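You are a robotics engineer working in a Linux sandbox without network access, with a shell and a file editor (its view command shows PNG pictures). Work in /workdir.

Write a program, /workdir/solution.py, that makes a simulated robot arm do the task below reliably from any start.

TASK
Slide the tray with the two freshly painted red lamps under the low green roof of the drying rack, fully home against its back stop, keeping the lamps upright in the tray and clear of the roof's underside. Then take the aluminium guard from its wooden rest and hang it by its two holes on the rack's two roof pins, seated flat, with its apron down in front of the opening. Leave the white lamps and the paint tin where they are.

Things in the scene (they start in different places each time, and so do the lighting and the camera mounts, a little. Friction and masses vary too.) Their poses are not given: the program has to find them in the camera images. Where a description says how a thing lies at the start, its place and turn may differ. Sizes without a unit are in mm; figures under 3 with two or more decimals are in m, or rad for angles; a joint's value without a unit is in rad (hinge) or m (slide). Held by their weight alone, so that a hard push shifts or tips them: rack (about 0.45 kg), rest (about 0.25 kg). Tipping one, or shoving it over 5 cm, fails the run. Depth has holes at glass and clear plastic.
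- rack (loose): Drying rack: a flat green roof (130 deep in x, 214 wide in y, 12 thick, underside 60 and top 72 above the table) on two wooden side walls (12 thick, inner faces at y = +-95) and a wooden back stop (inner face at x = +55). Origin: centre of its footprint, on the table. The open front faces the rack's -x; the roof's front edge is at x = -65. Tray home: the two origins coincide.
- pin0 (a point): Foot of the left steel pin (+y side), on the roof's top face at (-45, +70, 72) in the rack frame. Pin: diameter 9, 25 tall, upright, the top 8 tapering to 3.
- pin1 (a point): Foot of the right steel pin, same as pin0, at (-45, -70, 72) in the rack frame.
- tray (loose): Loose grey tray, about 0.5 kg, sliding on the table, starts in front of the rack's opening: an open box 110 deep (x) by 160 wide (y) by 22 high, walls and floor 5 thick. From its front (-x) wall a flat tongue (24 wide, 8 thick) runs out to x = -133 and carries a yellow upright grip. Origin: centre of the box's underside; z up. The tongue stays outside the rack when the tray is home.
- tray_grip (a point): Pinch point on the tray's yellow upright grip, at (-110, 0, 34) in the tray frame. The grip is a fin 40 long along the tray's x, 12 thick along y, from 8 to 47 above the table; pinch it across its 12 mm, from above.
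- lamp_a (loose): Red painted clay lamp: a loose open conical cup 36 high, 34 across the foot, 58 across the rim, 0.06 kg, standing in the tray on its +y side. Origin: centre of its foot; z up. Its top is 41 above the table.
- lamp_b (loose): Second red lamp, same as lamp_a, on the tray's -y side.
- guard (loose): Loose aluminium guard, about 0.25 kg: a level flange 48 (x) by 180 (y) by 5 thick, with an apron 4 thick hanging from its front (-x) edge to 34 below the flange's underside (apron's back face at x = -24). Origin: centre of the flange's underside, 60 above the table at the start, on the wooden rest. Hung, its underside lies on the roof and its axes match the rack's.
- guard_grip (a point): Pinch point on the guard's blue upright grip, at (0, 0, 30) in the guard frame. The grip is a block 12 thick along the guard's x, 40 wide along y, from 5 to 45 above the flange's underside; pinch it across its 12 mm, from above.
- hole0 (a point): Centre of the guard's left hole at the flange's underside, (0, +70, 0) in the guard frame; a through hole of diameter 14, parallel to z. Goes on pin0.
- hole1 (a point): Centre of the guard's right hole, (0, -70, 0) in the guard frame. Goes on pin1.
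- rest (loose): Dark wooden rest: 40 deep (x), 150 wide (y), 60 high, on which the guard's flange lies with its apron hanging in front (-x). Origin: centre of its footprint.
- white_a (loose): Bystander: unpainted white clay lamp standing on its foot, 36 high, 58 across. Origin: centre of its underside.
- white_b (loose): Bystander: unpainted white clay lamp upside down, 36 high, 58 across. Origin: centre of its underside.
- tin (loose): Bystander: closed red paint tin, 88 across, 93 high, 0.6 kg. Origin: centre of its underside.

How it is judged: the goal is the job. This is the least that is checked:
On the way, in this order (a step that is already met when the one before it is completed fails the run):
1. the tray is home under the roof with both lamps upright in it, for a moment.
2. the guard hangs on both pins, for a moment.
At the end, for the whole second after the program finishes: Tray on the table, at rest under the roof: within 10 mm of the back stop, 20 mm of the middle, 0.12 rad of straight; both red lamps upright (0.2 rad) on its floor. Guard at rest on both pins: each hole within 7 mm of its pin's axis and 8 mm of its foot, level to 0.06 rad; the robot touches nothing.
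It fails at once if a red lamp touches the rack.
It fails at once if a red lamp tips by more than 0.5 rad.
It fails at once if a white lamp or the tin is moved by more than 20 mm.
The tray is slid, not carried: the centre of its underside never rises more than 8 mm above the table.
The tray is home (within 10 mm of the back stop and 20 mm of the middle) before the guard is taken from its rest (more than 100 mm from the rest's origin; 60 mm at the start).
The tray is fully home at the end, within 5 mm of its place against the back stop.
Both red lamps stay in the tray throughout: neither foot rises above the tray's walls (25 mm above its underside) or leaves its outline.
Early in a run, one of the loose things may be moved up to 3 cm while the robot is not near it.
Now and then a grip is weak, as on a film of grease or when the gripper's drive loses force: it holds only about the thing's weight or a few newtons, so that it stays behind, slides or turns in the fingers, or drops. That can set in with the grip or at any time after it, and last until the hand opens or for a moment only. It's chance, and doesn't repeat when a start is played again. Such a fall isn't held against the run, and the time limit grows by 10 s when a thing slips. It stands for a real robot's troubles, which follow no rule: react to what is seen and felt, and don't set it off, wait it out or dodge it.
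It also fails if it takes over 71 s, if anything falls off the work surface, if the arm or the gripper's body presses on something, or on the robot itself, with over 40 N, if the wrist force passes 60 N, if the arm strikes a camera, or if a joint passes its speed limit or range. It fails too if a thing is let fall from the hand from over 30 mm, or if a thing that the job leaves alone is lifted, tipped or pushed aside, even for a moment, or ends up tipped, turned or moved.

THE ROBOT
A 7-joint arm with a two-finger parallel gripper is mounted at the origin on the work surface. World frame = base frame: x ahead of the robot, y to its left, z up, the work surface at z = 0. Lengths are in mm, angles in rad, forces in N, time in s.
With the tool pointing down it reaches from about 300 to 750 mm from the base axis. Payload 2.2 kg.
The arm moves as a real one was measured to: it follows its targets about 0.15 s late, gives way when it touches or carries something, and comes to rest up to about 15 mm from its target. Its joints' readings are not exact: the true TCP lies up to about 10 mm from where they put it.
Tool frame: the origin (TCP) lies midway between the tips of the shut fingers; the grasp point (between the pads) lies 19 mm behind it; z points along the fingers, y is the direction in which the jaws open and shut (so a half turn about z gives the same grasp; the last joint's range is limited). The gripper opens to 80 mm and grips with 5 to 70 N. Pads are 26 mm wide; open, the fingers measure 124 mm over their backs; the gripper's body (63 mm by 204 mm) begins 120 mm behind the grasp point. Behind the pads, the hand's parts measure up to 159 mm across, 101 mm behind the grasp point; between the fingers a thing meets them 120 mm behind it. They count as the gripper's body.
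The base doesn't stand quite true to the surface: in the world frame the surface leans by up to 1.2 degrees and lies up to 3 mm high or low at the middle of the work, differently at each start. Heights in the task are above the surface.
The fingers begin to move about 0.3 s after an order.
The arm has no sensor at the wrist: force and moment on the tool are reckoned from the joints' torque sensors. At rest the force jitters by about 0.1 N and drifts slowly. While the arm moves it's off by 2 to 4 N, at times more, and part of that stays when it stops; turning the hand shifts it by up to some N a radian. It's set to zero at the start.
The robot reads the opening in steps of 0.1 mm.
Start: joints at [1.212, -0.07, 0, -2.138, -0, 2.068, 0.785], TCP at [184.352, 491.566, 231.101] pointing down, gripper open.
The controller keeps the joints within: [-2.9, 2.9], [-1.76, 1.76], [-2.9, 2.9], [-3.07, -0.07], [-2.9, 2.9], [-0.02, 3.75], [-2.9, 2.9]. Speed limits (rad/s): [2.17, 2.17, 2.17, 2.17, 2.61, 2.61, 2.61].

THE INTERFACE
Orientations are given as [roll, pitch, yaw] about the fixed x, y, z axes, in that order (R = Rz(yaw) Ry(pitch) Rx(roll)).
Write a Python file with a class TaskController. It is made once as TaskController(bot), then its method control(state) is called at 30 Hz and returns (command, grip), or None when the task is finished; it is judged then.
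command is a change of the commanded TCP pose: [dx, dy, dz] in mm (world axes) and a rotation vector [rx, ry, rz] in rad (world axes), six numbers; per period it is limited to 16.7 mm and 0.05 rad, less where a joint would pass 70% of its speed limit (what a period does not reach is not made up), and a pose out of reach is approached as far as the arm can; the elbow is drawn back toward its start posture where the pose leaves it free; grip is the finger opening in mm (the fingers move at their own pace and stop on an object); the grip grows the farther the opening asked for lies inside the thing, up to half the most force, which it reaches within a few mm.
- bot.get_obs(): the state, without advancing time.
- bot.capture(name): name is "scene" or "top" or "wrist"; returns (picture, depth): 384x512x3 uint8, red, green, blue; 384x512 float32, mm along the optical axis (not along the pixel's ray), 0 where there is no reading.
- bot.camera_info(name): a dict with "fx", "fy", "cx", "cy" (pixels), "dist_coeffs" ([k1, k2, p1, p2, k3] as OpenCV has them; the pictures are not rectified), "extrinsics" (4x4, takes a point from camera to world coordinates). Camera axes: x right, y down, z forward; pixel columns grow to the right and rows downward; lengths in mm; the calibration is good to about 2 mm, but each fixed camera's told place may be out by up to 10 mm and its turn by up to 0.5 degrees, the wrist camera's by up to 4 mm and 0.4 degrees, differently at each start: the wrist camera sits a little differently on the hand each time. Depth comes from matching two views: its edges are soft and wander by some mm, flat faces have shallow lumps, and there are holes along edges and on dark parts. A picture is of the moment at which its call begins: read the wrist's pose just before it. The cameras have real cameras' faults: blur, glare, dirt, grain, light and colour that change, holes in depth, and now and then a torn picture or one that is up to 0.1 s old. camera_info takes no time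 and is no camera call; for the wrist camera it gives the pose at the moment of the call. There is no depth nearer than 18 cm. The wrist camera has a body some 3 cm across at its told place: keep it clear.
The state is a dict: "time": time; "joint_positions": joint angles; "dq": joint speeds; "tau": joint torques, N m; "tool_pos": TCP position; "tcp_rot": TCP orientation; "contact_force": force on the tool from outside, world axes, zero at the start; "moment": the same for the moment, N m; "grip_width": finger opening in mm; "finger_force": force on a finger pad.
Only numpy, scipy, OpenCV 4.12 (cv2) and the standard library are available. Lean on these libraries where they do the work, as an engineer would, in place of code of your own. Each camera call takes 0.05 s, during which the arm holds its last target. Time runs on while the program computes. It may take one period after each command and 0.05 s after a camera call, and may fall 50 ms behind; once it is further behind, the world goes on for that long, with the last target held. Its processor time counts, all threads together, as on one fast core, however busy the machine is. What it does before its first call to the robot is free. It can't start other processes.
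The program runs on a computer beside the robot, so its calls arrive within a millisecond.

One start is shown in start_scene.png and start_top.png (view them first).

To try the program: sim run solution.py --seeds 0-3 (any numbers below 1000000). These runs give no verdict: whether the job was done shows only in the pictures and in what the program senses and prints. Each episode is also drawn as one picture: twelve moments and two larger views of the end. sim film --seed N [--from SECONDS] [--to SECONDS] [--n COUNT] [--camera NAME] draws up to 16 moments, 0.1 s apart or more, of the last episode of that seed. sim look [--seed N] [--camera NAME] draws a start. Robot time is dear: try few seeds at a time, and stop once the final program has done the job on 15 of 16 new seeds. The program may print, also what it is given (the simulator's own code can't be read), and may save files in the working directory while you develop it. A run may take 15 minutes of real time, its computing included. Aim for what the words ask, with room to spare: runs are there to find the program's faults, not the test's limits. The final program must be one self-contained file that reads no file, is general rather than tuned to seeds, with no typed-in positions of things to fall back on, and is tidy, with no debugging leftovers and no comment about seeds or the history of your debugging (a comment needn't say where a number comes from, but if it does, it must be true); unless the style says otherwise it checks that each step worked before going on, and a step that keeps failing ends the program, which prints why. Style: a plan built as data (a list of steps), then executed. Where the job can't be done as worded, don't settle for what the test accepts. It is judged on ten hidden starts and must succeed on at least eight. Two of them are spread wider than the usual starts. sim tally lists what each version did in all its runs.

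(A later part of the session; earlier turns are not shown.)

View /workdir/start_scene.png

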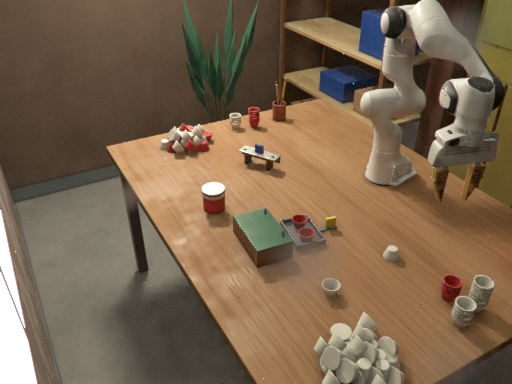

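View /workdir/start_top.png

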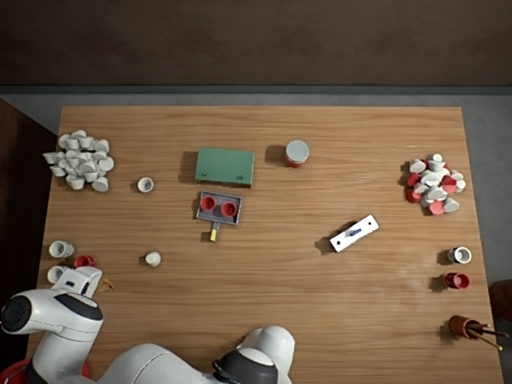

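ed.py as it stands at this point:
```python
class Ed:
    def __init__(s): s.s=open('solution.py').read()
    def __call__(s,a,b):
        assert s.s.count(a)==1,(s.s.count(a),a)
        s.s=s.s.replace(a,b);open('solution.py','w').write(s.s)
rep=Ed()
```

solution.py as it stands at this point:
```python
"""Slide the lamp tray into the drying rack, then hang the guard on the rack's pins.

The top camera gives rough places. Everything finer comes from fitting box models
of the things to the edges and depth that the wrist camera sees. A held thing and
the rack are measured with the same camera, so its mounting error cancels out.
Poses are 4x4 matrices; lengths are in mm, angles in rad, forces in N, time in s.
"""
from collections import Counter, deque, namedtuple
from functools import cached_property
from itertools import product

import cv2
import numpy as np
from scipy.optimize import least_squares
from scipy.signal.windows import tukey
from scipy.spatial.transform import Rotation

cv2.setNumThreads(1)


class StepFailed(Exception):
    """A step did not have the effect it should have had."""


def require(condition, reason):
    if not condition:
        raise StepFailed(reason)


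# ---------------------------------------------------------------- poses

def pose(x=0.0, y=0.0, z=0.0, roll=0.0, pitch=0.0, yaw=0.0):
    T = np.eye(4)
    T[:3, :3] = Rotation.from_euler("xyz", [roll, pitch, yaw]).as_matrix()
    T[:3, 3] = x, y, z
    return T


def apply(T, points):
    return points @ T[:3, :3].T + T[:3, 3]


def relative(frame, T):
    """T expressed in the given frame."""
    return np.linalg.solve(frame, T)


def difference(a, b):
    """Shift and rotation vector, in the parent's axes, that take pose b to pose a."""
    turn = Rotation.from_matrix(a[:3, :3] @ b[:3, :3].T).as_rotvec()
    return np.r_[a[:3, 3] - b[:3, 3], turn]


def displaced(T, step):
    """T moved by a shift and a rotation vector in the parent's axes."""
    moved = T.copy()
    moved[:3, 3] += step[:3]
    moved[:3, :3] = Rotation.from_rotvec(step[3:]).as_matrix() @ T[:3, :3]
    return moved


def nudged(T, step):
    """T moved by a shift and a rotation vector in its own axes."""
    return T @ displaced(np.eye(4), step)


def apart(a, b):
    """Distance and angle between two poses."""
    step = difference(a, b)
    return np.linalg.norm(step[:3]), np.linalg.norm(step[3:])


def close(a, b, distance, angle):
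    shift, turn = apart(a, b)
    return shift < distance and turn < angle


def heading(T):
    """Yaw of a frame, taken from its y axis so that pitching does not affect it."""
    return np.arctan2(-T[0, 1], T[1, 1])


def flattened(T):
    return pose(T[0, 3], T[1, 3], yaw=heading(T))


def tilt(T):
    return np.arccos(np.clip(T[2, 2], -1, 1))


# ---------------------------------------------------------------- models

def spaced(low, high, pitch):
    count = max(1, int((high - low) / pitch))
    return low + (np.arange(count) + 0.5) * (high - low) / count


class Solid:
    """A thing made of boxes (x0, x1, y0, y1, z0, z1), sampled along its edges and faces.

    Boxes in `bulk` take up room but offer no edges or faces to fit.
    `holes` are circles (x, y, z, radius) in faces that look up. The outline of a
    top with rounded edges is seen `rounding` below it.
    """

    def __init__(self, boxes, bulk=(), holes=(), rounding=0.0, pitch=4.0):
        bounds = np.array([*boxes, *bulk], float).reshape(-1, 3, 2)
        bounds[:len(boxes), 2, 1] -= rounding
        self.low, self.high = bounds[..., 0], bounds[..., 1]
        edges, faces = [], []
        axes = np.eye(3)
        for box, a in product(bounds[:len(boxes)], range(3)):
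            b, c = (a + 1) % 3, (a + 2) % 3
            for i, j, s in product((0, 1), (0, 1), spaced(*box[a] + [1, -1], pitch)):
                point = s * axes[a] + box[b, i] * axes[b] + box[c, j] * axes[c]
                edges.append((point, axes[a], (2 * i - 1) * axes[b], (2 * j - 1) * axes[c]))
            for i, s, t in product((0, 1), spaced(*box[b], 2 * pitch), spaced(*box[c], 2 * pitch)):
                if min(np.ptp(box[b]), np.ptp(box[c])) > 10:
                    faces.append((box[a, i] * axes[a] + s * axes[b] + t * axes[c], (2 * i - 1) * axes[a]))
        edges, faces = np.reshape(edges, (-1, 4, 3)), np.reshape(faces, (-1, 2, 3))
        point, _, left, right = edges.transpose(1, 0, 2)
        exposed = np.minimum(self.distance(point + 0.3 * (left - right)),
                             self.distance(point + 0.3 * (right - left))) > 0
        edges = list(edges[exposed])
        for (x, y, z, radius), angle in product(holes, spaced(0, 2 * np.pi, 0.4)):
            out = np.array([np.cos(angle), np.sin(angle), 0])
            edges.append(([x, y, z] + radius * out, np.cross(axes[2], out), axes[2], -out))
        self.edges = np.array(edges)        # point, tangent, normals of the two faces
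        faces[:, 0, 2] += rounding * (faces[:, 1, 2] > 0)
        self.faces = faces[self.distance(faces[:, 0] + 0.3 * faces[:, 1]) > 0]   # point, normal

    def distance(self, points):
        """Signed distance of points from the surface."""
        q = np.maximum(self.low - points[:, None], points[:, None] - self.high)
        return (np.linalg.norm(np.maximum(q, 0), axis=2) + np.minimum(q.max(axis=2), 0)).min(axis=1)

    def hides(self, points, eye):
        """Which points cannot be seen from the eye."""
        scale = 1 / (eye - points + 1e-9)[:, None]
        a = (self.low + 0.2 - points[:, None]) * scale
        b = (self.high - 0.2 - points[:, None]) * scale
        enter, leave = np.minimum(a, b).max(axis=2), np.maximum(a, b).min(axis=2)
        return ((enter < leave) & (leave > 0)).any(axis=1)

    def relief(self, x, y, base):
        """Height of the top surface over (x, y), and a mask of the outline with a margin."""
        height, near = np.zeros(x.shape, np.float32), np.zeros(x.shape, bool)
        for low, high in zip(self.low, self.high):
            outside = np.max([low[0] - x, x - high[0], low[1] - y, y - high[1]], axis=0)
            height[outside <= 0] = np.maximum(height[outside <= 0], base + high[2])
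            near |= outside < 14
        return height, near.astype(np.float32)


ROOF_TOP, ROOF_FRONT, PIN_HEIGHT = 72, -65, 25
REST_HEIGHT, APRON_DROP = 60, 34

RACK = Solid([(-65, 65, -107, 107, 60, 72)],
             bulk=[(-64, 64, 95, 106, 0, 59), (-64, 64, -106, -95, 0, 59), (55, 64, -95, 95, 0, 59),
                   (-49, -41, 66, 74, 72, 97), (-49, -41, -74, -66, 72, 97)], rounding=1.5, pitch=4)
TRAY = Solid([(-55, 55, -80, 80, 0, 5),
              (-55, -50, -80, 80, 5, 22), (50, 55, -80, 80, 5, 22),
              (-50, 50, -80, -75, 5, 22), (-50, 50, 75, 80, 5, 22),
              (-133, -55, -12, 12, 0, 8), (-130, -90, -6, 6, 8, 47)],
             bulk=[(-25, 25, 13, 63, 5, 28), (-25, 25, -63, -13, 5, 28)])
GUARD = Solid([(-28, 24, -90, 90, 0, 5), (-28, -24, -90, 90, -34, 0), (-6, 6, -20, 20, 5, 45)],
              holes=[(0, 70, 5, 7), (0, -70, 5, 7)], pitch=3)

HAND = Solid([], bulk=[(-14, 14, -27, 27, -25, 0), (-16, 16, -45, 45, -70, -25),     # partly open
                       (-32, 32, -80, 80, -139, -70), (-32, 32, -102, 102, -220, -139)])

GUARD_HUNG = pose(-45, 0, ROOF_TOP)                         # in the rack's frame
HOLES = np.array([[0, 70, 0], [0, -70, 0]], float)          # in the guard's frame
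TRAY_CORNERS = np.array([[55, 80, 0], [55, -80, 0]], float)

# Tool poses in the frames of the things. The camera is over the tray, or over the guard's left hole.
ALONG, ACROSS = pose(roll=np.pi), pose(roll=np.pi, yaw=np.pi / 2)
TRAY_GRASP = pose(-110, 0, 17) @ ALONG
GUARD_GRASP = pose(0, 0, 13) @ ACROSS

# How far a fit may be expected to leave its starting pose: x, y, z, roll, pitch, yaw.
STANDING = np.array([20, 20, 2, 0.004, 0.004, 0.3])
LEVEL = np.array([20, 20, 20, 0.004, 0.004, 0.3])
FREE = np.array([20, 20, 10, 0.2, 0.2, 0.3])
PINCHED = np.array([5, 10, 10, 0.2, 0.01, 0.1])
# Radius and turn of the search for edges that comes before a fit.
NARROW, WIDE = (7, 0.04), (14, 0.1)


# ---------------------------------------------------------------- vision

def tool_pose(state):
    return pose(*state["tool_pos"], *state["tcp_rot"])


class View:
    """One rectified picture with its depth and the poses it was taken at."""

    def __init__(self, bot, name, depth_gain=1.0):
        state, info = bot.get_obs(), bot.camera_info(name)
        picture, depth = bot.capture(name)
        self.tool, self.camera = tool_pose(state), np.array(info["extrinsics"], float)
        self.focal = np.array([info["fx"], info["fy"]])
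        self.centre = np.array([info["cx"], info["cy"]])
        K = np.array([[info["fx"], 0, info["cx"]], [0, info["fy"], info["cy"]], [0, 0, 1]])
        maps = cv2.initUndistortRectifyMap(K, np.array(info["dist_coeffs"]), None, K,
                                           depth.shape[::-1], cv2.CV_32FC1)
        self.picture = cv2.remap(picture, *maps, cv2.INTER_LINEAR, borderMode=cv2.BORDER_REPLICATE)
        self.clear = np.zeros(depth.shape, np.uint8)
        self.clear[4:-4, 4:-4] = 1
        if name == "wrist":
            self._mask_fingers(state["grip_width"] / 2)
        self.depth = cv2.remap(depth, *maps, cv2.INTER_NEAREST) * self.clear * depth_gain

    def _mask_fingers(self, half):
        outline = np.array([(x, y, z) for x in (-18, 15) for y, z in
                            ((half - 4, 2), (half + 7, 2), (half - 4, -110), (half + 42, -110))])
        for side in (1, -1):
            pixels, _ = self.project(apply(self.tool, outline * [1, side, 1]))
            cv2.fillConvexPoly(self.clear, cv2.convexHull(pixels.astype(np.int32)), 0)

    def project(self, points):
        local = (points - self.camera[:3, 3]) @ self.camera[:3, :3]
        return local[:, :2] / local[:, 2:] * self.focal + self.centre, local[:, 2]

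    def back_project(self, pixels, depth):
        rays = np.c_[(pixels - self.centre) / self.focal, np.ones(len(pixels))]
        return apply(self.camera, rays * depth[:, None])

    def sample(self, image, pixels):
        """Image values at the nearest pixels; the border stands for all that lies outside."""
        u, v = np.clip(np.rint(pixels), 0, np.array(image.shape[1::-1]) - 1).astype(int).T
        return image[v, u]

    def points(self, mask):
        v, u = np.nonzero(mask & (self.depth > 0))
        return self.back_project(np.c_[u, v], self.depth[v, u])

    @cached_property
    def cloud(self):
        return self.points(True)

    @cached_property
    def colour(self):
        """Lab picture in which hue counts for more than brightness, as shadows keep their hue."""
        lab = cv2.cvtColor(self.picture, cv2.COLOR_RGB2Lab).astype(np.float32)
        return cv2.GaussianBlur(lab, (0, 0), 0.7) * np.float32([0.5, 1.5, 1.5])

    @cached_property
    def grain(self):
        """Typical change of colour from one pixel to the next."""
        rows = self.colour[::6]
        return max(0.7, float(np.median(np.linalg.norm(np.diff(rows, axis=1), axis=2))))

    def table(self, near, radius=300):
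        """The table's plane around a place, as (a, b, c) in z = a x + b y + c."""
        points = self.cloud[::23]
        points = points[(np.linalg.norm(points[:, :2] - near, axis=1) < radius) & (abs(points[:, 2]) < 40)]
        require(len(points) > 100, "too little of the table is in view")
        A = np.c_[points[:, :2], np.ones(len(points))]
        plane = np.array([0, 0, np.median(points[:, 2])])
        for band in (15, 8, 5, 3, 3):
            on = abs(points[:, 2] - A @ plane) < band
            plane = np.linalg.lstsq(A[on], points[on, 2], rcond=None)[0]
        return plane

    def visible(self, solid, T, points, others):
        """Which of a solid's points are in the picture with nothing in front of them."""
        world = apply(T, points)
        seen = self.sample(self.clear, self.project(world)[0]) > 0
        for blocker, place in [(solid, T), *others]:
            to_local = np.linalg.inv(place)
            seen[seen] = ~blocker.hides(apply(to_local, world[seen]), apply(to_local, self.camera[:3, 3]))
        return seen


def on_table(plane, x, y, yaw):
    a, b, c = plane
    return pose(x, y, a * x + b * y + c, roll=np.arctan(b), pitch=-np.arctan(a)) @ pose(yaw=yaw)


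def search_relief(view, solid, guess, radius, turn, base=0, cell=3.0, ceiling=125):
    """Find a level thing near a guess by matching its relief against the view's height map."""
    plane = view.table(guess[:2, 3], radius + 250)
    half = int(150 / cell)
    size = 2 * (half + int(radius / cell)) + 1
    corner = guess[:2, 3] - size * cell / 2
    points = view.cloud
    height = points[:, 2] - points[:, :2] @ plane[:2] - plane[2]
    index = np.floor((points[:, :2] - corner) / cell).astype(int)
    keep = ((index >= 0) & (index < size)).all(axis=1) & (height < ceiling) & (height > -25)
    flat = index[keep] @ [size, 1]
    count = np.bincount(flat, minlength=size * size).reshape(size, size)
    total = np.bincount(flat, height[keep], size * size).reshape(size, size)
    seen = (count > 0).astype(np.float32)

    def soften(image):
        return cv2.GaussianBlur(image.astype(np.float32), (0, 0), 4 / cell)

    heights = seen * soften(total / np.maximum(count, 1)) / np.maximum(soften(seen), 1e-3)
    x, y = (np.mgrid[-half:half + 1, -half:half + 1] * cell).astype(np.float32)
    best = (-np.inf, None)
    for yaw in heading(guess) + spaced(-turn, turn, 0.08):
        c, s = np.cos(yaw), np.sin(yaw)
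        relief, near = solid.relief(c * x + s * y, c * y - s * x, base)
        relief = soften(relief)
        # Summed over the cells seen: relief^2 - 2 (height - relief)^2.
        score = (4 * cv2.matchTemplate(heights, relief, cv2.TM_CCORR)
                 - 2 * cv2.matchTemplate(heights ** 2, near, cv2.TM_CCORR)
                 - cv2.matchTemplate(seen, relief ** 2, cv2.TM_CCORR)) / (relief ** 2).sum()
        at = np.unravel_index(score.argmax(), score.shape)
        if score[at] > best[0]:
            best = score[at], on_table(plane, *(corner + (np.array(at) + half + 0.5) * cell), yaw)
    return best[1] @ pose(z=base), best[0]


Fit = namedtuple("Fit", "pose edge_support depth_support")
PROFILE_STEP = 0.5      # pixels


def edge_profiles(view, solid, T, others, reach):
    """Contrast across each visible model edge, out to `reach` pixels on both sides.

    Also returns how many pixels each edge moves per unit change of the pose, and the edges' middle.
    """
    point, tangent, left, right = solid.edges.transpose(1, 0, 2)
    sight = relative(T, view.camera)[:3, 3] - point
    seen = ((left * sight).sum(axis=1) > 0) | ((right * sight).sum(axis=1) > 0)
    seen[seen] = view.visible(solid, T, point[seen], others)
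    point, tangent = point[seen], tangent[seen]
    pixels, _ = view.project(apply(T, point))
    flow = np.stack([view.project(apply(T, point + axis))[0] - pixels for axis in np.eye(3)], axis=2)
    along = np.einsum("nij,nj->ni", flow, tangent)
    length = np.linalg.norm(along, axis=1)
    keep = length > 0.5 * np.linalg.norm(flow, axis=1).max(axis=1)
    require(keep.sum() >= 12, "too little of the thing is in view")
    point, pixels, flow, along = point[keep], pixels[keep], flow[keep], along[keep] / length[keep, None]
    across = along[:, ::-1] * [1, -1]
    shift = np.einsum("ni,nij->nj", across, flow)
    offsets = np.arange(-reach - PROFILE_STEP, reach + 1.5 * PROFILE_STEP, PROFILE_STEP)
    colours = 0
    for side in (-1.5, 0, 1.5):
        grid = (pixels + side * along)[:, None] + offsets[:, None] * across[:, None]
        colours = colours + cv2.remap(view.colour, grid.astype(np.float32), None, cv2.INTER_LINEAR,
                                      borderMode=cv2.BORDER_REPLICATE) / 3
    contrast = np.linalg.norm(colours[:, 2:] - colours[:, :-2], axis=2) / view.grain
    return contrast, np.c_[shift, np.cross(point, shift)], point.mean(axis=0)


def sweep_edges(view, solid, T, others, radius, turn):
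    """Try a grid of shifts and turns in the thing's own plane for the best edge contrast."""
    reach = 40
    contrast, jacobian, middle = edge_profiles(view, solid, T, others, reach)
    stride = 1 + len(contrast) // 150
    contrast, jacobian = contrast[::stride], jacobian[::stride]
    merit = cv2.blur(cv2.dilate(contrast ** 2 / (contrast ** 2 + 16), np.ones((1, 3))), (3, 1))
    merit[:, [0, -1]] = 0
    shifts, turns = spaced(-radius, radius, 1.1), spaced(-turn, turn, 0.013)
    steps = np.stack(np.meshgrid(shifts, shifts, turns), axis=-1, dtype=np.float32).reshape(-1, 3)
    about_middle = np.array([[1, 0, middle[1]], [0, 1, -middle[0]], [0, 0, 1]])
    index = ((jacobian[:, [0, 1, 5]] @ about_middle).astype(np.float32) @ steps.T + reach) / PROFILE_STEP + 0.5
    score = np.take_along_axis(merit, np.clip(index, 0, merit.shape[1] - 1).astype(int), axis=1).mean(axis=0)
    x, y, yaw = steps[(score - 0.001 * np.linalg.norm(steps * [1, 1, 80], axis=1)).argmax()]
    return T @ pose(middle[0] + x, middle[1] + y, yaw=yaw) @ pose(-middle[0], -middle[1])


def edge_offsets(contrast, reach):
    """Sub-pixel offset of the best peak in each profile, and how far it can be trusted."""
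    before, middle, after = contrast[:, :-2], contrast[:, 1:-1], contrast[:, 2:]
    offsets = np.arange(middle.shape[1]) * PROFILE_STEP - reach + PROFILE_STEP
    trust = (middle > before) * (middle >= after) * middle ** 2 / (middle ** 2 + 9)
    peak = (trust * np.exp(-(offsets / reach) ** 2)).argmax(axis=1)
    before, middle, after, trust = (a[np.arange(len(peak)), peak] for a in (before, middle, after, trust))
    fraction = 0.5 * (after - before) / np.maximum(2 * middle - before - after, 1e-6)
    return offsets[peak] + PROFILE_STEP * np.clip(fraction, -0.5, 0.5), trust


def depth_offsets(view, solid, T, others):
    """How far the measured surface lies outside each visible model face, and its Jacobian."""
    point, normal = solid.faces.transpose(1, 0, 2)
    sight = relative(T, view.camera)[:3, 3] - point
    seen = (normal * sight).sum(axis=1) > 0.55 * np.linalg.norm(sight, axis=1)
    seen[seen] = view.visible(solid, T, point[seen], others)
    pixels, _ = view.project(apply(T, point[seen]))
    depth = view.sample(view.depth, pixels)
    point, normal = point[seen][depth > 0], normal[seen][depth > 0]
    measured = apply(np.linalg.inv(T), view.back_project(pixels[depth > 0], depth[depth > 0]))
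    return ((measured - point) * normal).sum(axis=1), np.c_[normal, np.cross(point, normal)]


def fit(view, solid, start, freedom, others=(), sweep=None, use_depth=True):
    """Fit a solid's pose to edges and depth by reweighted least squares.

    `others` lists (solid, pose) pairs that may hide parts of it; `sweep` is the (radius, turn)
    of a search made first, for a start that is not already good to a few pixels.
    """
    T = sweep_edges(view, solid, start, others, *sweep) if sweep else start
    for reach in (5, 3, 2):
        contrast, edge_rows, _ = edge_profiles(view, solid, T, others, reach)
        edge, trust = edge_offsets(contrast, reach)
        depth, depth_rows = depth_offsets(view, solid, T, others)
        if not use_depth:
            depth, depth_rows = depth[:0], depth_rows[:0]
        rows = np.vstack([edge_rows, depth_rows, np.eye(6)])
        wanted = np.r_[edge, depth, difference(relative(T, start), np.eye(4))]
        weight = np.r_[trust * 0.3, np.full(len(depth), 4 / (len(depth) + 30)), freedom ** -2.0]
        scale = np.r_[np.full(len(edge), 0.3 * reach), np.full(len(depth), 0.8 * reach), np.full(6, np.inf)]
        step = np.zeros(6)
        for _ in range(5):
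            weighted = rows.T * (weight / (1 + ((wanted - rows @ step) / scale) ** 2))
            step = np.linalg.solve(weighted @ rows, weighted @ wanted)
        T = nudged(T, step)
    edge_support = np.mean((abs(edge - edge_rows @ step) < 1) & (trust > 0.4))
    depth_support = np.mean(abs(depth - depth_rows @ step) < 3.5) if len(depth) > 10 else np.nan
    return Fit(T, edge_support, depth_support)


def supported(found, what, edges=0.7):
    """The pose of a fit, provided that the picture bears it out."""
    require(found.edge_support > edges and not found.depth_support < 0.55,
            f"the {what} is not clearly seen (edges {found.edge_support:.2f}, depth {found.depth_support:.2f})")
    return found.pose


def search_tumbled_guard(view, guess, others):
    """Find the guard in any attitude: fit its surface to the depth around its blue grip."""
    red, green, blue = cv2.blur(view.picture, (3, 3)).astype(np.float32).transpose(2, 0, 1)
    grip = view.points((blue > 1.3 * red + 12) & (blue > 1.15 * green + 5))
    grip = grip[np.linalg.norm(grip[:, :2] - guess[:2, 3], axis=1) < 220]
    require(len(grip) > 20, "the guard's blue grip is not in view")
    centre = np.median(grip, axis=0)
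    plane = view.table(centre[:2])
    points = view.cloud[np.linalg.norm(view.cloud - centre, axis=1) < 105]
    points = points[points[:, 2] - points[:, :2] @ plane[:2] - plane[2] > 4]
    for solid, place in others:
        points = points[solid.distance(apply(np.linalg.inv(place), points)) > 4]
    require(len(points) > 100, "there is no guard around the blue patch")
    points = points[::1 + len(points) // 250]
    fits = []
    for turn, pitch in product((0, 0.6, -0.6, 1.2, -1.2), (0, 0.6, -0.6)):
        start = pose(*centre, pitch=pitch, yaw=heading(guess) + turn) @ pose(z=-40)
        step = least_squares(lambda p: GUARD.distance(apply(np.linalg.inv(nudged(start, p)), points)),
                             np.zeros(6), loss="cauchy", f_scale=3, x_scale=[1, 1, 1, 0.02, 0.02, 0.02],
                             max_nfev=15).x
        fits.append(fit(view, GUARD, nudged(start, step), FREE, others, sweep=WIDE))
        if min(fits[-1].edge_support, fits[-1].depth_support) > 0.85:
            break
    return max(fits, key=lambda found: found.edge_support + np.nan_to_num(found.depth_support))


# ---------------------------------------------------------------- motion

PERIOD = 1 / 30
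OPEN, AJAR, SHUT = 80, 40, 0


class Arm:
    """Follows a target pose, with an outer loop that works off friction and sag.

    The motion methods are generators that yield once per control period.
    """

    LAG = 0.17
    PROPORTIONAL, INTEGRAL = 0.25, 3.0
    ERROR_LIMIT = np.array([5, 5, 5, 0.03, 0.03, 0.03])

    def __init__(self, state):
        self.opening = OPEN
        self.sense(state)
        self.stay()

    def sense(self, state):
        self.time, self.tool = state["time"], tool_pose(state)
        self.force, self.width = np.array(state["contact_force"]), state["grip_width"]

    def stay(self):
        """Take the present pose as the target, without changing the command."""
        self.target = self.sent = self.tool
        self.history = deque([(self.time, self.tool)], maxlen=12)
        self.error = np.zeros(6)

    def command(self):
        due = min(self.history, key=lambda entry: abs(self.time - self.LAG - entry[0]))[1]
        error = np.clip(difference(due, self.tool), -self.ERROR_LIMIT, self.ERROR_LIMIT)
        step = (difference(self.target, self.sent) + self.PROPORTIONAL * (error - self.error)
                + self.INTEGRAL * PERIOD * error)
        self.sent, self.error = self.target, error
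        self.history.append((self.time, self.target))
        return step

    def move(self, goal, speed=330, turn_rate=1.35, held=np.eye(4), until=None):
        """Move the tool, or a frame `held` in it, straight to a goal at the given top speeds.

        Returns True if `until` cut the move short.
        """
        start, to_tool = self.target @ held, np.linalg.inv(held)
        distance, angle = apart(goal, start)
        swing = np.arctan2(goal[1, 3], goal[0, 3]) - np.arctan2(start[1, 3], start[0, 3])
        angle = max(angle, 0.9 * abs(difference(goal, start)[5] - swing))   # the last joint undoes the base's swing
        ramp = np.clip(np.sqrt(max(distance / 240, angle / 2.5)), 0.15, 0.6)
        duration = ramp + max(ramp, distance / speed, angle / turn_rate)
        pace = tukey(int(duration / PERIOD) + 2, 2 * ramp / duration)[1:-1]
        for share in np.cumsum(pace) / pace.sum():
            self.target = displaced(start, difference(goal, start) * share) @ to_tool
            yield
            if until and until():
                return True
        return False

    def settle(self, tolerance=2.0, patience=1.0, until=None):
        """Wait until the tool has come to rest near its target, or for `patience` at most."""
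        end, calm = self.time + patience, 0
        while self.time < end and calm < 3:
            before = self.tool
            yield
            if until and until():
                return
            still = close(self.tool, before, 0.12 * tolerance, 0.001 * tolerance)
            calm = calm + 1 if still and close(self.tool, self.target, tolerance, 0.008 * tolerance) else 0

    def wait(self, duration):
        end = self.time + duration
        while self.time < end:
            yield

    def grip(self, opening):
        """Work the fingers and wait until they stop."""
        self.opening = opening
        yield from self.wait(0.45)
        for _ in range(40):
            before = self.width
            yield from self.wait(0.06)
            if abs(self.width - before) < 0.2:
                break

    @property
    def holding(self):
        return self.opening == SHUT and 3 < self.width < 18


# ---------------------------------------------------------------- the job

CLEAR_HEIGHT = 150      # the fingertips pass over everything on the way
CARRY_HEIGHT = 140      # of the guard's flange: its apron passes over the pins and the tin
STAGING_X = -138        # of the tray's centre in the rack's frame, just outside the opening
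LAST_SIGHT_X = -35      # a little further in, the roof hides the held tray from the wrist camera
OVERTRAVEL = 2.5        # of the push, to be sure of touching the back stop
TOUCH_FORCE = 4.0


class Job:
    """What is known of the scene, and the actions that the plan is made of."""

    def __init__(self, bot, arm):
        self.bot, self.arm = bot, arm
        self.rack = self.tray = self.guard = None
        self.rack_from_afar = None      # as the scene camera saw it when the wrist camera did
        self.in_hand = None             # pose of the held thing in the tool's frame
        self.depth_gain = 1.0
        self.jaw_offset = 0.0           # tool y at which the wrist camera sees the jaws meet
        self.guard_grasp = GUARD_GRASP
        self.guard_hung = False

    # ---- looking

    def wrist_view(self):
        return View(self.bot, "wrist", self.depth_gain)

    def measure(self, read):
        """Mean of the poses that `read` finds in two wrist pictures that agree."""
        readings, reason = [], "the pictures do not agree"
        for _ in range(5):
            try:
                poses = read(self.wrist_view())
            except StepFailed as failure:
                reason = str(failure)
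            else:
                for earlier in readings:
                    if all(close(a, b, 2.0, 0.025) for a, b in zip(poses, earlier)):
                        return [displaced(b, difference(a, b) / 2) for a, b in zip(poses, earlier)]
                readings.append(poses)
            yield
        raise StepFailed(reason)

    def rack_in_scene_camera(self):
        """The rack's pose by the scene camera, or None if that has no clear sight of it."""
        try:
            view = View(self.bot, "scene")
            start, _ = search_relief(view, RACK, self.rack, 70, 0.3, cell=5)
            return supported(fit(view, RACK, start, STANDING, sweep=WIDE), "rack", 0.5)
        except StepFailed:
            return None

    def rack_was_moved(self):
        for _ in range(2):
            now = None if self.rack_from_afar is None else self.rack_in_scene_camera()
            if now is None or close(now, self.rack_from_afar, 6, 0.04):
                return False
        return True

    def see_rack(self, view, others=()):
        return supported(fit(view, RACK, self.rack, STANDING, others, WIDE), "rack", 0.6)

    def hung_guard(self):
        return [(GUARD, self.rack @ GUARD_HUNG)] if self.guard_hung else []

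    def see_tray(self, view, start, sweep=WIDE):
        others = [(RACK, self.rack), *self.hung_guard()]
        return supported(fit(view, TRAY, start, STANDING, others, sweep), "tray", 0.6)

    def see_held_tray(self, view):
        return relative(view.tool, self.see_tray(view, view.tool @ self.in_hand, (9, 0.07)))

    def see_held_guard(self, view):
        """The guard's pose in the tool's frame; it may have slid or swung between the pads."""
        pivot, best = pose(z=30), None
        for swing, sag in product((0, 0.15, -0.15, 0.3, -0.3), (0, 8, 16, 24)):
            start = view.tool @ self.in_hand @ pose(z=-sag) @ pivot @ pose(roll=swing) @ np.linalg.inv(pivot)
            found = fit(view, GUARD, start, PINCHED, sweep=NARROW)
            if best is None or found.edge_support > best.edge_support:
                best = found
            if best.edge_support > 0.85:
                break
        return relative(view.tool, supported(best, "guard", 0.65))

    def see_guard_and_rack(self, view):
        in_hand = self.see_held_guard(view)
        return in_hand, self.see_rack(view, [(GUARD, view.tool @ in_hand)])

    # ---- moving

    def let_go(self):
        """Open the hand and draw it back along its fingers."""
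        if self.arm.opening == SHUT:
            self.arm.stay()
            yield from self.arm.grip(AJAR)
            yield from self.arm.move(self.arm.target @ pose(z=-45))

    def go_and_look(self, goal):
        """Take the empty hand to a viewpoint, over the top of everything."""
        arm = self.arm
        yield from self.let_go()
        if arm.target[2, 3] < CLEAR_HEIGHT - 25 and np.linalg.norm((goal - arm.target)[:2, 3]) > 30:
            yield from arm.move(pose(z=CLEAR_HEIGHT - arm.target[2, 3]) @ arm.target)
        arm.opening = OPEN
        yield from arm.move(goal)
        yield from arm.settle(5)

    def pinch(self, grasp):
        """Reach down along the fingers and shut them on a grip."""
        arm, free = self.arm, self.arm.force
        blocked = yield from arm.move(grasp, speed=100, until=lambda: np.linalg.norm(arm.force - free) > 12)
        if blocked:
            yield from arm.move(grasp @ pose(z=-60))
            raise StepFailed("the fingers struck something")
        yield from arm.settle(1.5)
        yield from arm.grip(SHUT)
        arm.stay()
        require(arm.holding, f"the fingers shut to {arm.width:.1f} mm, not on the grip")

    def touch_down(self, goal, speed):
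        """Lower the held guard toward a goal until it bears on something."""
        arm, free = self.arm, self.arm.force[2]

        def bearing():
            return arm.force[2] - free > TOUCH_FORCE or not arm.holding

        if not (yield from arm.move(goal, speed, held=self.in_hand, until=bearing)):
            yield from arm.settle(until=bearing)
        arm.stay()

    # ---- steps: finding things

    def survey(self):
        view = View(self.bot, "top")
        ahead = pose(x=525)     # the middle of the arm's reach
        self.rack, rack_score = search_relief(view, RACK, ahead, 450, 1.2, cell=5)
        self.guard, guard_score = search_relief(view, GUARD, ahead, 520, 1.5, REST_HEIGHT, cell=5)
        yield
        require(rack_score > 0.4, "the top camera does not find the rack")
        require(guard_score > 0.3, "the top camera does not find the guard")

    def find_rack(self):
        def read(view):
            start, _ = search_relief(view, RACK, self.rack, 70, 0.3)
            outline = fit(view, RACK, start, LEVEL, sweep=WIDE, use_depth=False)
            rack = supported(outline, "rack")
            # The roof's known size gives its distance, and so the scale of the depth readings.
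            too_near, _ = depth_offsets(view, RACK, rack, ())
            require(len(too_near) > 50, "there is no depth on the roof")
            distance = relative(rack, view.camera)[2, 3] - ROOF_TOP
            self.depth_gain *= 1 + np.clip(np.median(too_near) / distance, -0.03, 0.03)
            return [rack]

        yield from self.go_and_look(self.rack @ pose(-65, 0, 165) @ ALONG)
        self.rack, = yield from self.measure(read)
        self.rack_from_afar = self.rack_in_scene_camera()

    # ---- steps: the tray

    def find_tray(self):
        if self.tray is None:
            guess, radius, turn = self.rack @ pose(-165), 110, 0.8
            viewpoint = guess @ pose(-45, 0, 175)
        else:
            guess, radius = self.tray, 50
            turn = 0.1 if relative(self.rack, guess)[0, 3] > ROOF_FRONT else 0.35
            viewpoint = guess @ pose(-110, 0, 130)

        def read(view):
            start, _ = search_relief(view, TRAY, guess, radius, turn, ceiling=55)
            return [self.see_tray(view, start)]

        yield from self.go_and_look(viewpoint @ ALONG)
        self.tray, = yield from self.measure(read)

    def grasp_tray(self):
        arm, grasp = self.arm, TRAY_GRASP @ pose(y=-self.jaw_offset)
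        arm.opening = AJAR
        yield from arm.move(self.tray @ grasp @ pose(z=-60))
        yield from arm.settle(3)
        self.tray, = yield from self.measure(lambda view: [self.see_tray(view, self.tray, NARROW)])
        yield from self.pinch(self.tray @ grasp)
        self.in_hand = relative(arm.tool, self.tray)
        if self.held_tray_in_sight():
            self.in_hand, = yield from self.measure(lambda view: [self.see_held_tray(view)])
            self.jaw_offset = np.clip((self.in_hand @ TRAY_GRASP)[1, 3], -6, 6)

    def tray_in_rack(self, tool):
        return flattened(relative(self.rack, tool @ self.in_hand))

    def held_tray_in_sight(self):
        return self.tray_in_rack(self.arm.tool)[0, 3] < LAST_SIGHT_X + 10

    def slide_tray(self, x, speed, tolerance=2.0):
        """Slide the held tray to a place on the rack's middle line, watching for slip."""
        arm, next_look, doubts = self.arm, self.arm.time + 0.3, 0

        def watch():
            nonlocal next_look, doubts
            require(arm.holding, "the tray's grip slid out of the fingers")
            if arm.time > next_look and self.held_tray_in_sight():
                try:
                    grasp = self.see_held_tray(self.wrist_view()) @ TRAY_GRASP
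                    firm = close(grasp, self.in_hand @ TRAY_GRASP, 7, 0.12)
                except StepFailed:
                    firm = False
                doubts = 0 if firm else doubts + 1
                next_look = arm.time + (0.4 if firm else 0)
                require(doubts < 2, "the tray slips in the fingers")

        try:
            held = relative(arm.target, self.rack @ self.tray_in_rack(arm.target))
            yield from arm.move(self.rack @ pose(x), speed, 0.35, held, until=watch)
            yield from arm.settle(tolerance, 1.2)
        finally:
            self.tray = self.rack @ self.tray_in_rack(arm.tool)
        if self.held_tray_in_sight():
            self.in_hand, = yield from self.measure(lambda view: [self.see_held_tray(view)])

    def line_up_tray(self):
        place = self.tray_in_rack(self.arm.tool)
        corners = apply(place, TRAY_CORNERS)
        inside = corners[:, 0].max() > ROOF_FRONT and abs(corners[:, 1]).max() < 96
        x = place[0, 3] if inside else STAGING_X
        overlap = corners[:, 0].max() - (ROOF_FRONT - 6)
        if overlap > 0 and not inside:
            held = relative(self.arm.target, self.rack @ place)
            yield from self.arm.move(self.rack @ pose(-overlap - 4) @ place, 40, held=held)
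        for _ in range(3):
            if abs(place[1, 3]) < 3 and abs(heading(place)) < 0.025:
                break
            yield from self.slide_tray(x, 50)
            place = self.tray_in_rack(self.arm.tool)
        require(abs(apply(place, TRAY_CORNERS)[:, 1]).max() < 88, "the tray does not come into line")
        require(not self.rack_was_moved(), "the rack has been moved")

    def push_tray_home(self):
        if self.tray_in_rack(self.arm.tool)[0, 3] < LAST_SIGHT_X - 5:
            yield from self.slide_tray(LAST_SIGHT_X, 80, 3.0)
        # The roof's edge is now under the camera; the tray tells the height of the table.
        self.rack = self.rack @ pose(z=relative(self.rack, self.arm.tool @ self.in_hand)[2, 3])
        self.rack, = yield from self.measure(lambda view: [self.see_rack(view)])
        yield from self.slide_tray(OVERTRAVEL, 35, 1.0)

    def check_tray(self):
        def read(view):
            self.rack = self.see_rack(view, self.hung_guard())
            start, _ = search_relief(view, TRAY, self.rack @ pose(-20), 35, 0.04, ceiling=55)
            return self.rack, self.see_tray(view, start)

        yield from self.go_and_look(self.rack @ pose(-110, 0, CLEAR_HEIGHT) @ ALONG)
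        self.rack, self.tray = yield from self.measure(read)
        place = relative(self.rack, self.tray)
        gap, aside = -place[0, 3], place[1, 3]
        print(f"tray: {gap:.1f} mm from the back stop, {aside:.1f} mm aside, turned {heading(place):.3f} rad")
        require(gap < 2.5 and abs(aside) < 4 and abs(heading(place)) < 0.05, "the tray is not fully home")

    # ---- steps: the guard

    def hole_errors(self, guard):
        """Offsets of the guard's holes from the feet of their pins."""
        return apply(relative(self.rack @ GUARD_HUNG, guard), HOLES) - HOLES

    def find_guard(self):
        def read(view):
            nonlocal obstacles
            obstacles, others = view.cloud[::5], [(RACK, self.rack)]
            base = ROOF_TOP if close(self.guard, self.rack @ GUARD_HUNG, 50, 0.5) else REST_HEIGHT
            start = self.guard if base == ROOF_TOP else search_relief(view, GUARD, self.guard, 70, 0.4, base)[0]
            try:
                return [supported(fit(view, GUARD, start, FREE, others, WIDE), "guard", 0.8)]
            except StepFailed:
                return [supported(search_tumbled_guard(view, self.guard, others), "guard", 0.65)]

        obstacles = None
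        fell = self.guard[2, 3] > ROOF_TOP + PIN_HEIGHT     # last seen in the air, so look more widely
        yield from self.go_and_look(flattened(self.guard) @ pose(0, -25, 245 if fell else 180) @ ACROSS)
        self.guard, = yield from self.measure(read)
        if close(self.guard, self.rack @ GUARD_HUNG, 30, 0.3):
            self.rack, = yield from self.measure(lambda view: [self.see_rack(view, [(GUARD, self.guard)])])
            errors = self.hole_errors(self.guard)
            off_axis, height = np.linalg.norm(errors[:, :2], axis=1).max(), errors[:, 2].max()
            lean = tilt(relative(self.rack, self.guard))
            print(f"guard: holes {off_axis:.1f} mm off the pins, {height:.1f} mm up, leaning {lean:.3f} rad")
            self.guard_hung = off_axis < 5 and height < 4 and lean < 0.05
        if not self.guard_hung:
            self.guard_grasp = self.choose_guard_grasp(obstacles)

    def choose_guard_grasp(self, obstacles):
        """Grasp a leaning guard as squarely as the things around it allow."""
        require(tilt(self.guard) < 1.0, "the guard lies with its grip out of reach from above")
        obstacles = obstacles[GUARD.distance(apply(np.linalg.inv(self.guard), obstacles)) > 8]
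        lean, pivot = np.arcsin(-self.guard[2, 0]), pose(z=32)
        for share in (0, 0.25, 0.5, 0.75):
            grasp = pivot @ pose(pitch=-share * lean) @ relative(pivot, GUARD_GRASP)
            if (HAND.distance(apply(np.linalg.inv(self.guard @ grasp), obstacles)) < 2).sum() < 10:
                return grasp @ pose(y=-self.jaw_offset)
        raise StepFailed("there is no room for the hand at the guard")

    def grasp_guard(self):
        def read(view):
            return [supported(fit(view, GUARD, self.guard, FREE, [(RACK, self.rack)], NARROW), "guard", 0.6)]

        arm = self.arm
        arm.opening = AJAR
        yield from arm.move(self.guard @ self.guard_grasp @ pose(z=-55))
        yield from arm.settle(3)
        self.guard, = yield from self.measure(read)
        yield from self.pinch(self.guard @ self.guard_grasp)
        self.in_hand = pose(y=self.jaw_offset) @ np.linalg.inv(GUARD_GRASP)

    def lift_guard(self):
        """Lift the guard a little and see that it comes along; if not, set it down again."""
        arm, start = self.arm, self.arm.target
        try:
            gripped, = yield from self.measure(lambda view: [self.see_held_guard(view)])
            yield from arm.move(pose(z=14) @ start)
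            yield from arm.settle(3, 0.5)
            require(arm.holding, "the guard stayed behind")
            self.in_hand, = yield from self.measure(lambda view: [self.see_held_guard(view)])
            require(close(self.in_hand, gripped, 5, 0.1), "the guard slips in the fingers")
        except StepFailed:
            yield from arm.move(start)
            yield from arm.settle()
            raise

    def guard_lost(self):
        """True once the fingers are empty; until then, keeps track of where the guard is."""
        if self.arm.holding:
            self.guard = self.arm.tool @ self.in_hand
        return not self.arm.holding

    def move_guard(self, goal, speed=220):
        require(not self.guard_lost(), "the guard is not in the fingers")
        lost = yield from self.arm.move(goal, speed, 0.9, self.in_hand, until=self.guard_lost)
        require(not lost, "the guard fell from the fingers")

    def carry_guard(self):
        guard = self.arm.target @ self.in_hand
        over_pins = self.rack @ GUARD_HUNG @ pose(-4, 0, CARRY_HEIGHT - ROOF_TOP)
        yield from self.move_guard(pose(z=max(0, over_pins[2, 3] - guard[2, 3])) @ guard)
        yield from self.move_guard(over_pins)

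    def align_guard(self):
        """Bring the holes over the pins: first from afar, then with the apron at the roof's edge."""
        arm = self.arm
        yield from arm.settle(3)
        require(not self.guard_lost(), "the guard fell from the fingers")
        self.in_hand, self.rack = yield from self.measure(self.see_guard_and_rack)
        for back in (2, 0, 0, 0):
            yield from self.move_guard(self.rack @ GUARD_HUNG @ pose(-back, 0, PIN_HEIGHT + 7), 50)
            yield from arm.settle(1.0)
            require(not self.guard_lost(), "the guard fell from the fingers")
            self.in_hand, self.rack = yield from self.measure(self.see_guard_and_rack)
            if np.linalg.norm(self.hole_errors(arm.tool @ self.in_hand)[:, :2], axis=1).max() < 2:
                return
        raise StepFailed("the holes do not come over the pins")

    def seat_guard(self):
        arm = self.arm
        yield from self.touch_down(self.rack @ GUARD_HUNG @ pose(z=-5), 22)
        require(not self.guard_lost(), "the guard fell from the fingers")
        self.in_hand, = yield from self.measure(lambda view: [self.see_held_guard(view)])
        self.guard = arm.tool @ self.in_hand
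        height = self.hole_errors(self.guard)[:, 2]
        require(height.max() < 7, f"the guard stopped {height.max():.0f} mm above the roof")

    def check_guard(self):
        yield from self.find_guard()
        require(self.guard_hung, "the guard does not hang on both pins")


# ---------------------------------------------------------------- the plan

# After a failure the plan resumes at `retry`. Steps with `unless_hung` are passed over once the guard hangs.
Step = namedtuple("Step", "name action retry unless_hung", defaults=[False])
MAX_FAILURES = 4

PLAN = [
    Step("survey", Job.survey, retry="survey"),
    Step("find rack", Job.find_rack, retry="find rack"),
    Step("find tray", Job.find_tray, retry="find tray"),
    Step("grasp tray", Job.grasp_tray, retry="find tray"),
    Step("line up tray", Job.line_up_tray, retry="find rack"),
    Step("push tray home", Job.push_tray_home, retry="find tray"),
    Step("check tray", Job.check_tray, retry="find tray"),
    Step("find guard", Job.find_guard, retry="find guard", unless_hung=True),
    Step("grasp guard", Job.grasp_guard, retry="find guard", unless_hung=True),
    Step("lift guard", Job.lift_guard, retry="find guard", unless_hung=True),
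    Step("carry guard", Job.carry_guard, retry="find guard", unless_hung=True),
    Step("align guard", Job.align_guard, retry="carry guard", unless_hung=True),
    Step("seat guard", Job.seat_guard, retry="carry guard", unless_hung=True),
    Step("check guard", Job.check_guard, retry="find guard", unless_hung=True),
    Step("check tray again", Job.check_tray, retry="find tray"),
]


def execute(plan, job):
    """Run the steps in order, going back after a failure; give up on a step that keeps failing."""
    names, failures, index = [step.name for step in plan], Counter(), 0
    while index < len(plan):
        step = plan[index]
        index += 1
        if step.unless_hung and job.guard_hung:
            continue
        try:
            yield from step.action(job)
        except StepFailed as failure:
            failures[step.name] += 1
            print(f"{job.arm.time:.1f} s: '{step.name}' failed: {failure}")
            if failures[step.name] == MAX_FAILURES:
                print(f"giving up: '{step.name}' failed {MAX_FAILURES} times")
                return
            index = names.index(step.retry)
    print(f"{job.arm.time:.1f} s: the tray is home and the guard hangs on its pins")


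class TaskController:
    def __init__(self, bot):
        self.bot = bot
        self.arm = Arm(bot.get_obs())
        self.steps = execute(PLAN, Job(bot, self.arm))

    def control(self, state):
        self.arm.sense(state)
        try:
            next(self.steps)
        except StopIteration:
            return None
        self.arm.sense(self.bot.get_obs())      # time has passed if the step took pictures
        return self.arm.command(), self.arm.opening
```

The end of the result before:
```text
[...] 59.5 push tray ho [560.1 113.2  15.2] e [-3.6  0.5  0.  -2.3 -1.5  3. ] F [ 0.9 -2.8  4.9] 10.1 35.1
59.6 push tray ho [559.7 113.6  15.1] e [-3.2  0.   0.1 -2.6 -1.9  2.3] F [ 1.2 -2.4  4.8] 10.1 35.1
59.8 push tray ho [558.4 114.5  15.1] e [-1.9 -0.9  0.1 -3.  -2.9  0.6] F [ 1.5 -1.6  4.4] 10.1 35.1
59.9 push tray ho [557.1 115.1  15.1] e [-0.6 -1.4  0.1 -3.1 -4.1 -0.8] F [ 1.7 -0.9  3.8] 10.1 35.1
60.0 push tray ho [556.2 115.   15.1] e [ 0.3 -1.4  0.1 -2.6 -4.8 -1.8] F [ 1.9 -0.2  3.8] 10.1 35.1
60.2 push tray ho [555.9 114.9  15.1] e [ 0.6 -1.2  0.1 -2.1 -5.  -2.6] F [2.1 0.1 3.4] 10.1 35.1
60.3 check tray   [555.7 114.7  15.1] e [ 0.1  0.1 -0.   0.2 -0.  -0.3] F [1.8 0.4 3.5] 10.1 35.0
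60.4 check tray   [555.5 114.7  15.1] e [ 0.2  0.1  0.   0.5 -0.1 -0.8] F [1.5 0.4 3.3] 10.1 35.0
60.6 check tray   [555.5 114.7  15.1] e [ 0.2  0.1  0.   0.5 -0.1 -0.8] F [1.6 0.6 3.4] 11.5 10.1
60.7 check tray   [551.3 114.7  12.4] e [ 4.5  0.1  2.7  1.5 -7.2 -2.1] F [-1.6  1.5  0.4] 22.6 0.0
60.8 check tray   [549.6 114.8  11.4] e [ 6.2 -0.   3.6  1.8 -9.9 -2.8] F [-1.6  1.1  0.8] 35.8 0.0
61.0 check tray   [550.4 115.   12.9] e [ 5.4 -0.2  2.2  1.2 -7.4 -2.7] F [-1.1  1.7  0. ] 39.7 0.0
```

```bash
cd /workdir; python3 - <<'E'
from ed import rep
rep("""        self.rack_from_afar = None      # as the scene camera saw it when the wrist camera did
""","""        self.berth = None               # the rack as it appears from the height of the tray's grip
        self.rack_from_afar = None      # as the scene camera saw it when the wrist camera did
""")
rep("""    def see_rack(self, view, others=()):
        return supported(fit(view, RACK, self.rack, STANDING, others, WIDE), "rack", 0.6)""",
"""    def see_rack(self, view, others=(), start=None):
        start = self.rack if start is None else start
        return supported(fit(view, RACK, start, STANDING, others, WIDE), "rack", 0.6)""")
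rep('''    def pinch(self, grasp):
        """Reach down along the fingers and shut them on a grip."""''','''    def reach(self, grasp):
        """Move along the fingers until they stand on both sides of a grip."""''')
rep("""        yield from arm.settle(1.5)
        yield from arm.grip(SHUT)
""","""        yield from arm.settle(2, free=True)

    def pinch(self):
        arm = self.arm
        yield from arm.grip(SHUT)
""")
rep("""        arm, grasp = self.arm, TRAY_GRASP @ pose(y=-self.jaw_offset)
""","""        def read(view):
            return [self.see_tray(view, self.tray, NARROW)]

        arm, from_above, grasp = self.arm, self.tray, TRAY_GRASP @ pose(y=-self.jaw_offset)
""")
rep("""        yield from arm.settle(3)
        self.tray, = yield from self.measure(lambda view: [self.see_tray(view, self.tray, NARROW)])
        yield from self.pinch(self.tray @ grasp)
""","""        yield from arm.settle(5)
        self.tray, = yield from self.measure(read)
        yield from self.reach(self.tray @ grasp)
        self.tray, = yield from self.measure(read)
        # Errors in the camera's direction make things seem to shift as it comes down, the rack like the tray.
        self.berth = pose(*apply(self.tray, TRAY_GRASP[:3, 3]) - apply(from_above, TRAY_GRASP[:3, 3])) @ self.rack
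        yield from self.pinch()
""")
rep("flattened(relative(self.rack, tool @ self.in_hand))","flattened(relative(self.berth, tool @ self.in_hand))")
rep("""relative(arm.target, self.rack @ self.tray_in_rack(arm.target))
            yield from arm.move(self.rack @ pose(x)""","""relative(arm.target, self.berth @ self.tray_in_rack(arm.target))
            yield from arm.move(self.berth @ pose(x)""")
rep("""relative(self.arm.target, self.rack @ place)
            yield from self.arm.move(self.rack @""","""relative(self.arm.target, self.berth @ place)
            yield from self.arm.move(self.berth @""")
rep("""        # The roof's edge is now under the camera; the tray tells the height of the table.
        self.rack = self.rack @ pose(z=relative(self.rack, self.arm.tool @ self.in_hand)[2, 3])
        self.rack, = yield from self.measure(lambda view: [self.see_rack(view)])
""","""        if not self.guard_hung:     # the roof's front edge is now under the camera
            self.berth, = yield from self.measure(lambda view: [self.see_rack(view, start=self.berth)])
""")
rep("""            return [self.see_tray(view, start)]
""","""            return [self.see_tray(view, start)]
""")
rep("def check_tray(self):","def check_tray(self, tolerance):")
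rep("""require(gap < 2.5 and abs(aside) < 4 and abs(heading(place)) < 0.05""","""require(np.hypot(gap, 0.7 * aside) < tolerance and abs(heading(place)) < 0.05""")
rep('"check tray", Job.check_tray,','"check tray", partial(Job.check_tray, tolerance=2.7),')
rep('again", Job.check_tray,','again", partial(Job.check_tray, tolerance=3.5),')
rep("import cached_property","import cached_property, partial")
rep("""        yield from arm.settle(3)
        self.guard, = yield from self.measure(read)
        yield from self.pinch(self.guard @ self.guard_grasp)
""","""        yield from arm.settle(5)
        self.guard, = yield from self.measure(read)
        yield from self.reach(self.guard @ self.guard_grasp)
        yield from self.pinch()
""")
rep("""            yield from arm.move(start)
            yield from arm.settle()
""","""            if arm.holding:
                yield from self.touch_down(pose(z=-1) @ start @ gripped, 40)
""")
rep("""        arm, start = self.arm, self.arm.target
""","""        arm, start, gripped = self.arm, self.arm.target, self.in_hand
""")
rep("""        yield from arm.settle(3)
        require(not self.guard_lost()""","""        yield from arm.settle(5)
        require(not self.guard_lost()""")
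rep("yield from arm.settle(1.0)\n","yield from arm.settle(1.3, 1.2, free=True)\n")
# servo
rep("""    ERROR_LIMIT =""","""    UNSTICK = 7.0       # more integral gain, along the axes in which a free hand has stuck
    STUCK = np.array([0.1, 0.1, 0.1, 3e-4, 3e-4, 3e-4])     # travel per period
    ERROR_LIMIT =""")
rep("""        self.opening = OPEN
        self.sense""","""        self.opening, self.extra_gain = OPEN, 0.0
        self.sense""")
rep("""                + self.INTEGRAL * PERIOD * error)
        self.sent, self.error = self.target, error
""","""                + (self.INTEGRAL + self.extra_gain) * PERIOD * error)
        self.sent, self.error, self.extra_gain = self.target, error, 0.0
""")
rep("patience=1.0, until=None):","patience=1.0, free=False, until=None):")
rep("""            still = close""","""            if free:
                self.extra_gain = self.UNSTICK * np.exp(-abs(difference(self.tool, before)) / self.STUCK)
            still = close""")
rep("""            index = names""","""            if job.guard_hung and job.arm.time > TIME_LIMIT - TRAY_RETRY_TIME:
                print("giving up: there is no time to push the tray again")
                return
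            index = names""")
rep("MAX_FAILURES = 4\n","MAX_FAILURES = 4\nTIME_LIMIT, TRAY_RETRY_TIME = 71, 14\n")
E
cat solution.py tail.py > dev.py; rm d/r_*; sim run dev.py --seeds 2,6,11,12
```

```text
seed 2: ran (43.4 s, 0.45 s of it while the program computed)
  peaks (forces smoothed over 0.04 s; joint_speed as a share of its limit): {'wrist_N': 4.29, 'joint_speed': 0.61}
  printed:
    tray: 0.5 mm from the back stop, 2.7 mm aside, turned 0.002 rad
    guard: holes 0.7 mm off the pins, 0.0 mm up, leaning 0.003 rad
    tray: 0.7 mm from the back stop, 2.1 mm aside, turned -0.000 rad
    42.0 s: the tray is home and the guard hangs on its pins
    d/r_706_91.pkl gain 1.0041 jaw 2.1 survey@0.0 find rack@0.2 find tray@3.8 grasp tray@6.2 line up tray@10.8 push tray home@13.4 check tray@17.8 find guard@20.9 grasp guard@23.7 lift guard@27.0 carry guard@28.2 align guard@31.4 seat guard@34.4 check guard@36.4 check tray again@39.4
seed 6: ran (43.28 s, 0.46 s of it while the program computed)
  peaks (forces smoothed over 0.04 s; joint_speed as a share of its limit): {'wrist_N': 5.63, 'joint_speed': 0.64}
  printed:
    tray: 0.8 mm from the back stop, -1.4 mm aside, turned 0.001 rad
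    guard: holes 1.4 mm off the pins, 0.7 mm up, leaning 0.009 rad
    tray: 0.8 mm from the back stop, -1.4 mm aside, turned 0.001 rad
    41.9 s: the tray is home and the guard hangs on its pins
    d/r_701_79.pkl gain 1.0024 jaw 2.5 survey@0.0 find rack@0.2 find tray@3.8 grasp tray@6.2 line up tray@10.8 push tray home@12.3 check tray@16.8 find guard@19.8 grasp guard@22.7 lift guard@26.5 carry guard@27.7 align guard@31.3 seat guard@34.2 check guard@36.3 check tray again@39.2
seed 11: ran (43.16 s, 0.49 s of it while the program computed)
  peaks (forces smoothed over 0.04 s; joint_speed as a share of its limit): {'wrist_N': 4.17, 'joint_speed': 0.61}
  printed:
    tray: 0.2 mm from the back stop, 2.5 mm aside, turned -0.000 rad
    guard: holes 1.8 mm off the pins, 0.1 mm up, leaning 0.005 rad
    tray: 0.3 mm from the back stop, 1.8 mm aside, turned -0.004 rad
    41.7 s: the tray is home and the guard hangs on its pins
    d/r_667_83.pkl gain 1.0093 jaw 2.7 survey@0.0 find rack@0.2 find tray@3.7 grasp tray@6.0 line up tray@10.6 push tray home@12.7 check tray@17.1 find guard@20.1 grasp guard@22.7 lift guard@26.8 carry guard@27.9 align guard@31.2 seat guard@34.0 check guard@36.0 check tray again@39.1
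seed 12: ran (43.82 s, 0.45 s of it while the program computed)
  peaks (forces smoothed over 0.04 s; joint_speed as a share of its limit): {'wrist_N': 4.26, 'joint_speed': 0.63}
  printed:
    tray: 0.6 mm from the back stop, 2.7 mm aside, turned 0.003 rad
    guard: holes 1.4 mm off the pins, 1.1 mm up, leaning 0.009 rad
    tray: 0.3 mm from the back stop, 2.8 mm aside, turned 0.000 rad
    42.4 s: the tray is home and the guard hangs on its pins
    d/r_634_226.pkl gain 1.0035 jaw 1.0 survey@0.0 find rack@0.2 find tray@3.4 grasp tray@5.6 line up tray@10.2 push tray home@11.6 check tray@16.0 find guard@19.0 grasp guard@22.5 lift guard@26.4 carry guard@27.5 align guard@31.9 seat guard@34.9 check guard@36.8 check tray again@39.8
seed 2 drawn, picture: /workdir/pics/film_16_2.png
seed 6 drawn, picture: /workdir/pics/film_16_6.png
seed 11 drawn, picture: /workdir/pics/film_16_11.png
seed 12 drawn, picture: /workdir/pics/film_16_12.png
4 run
```

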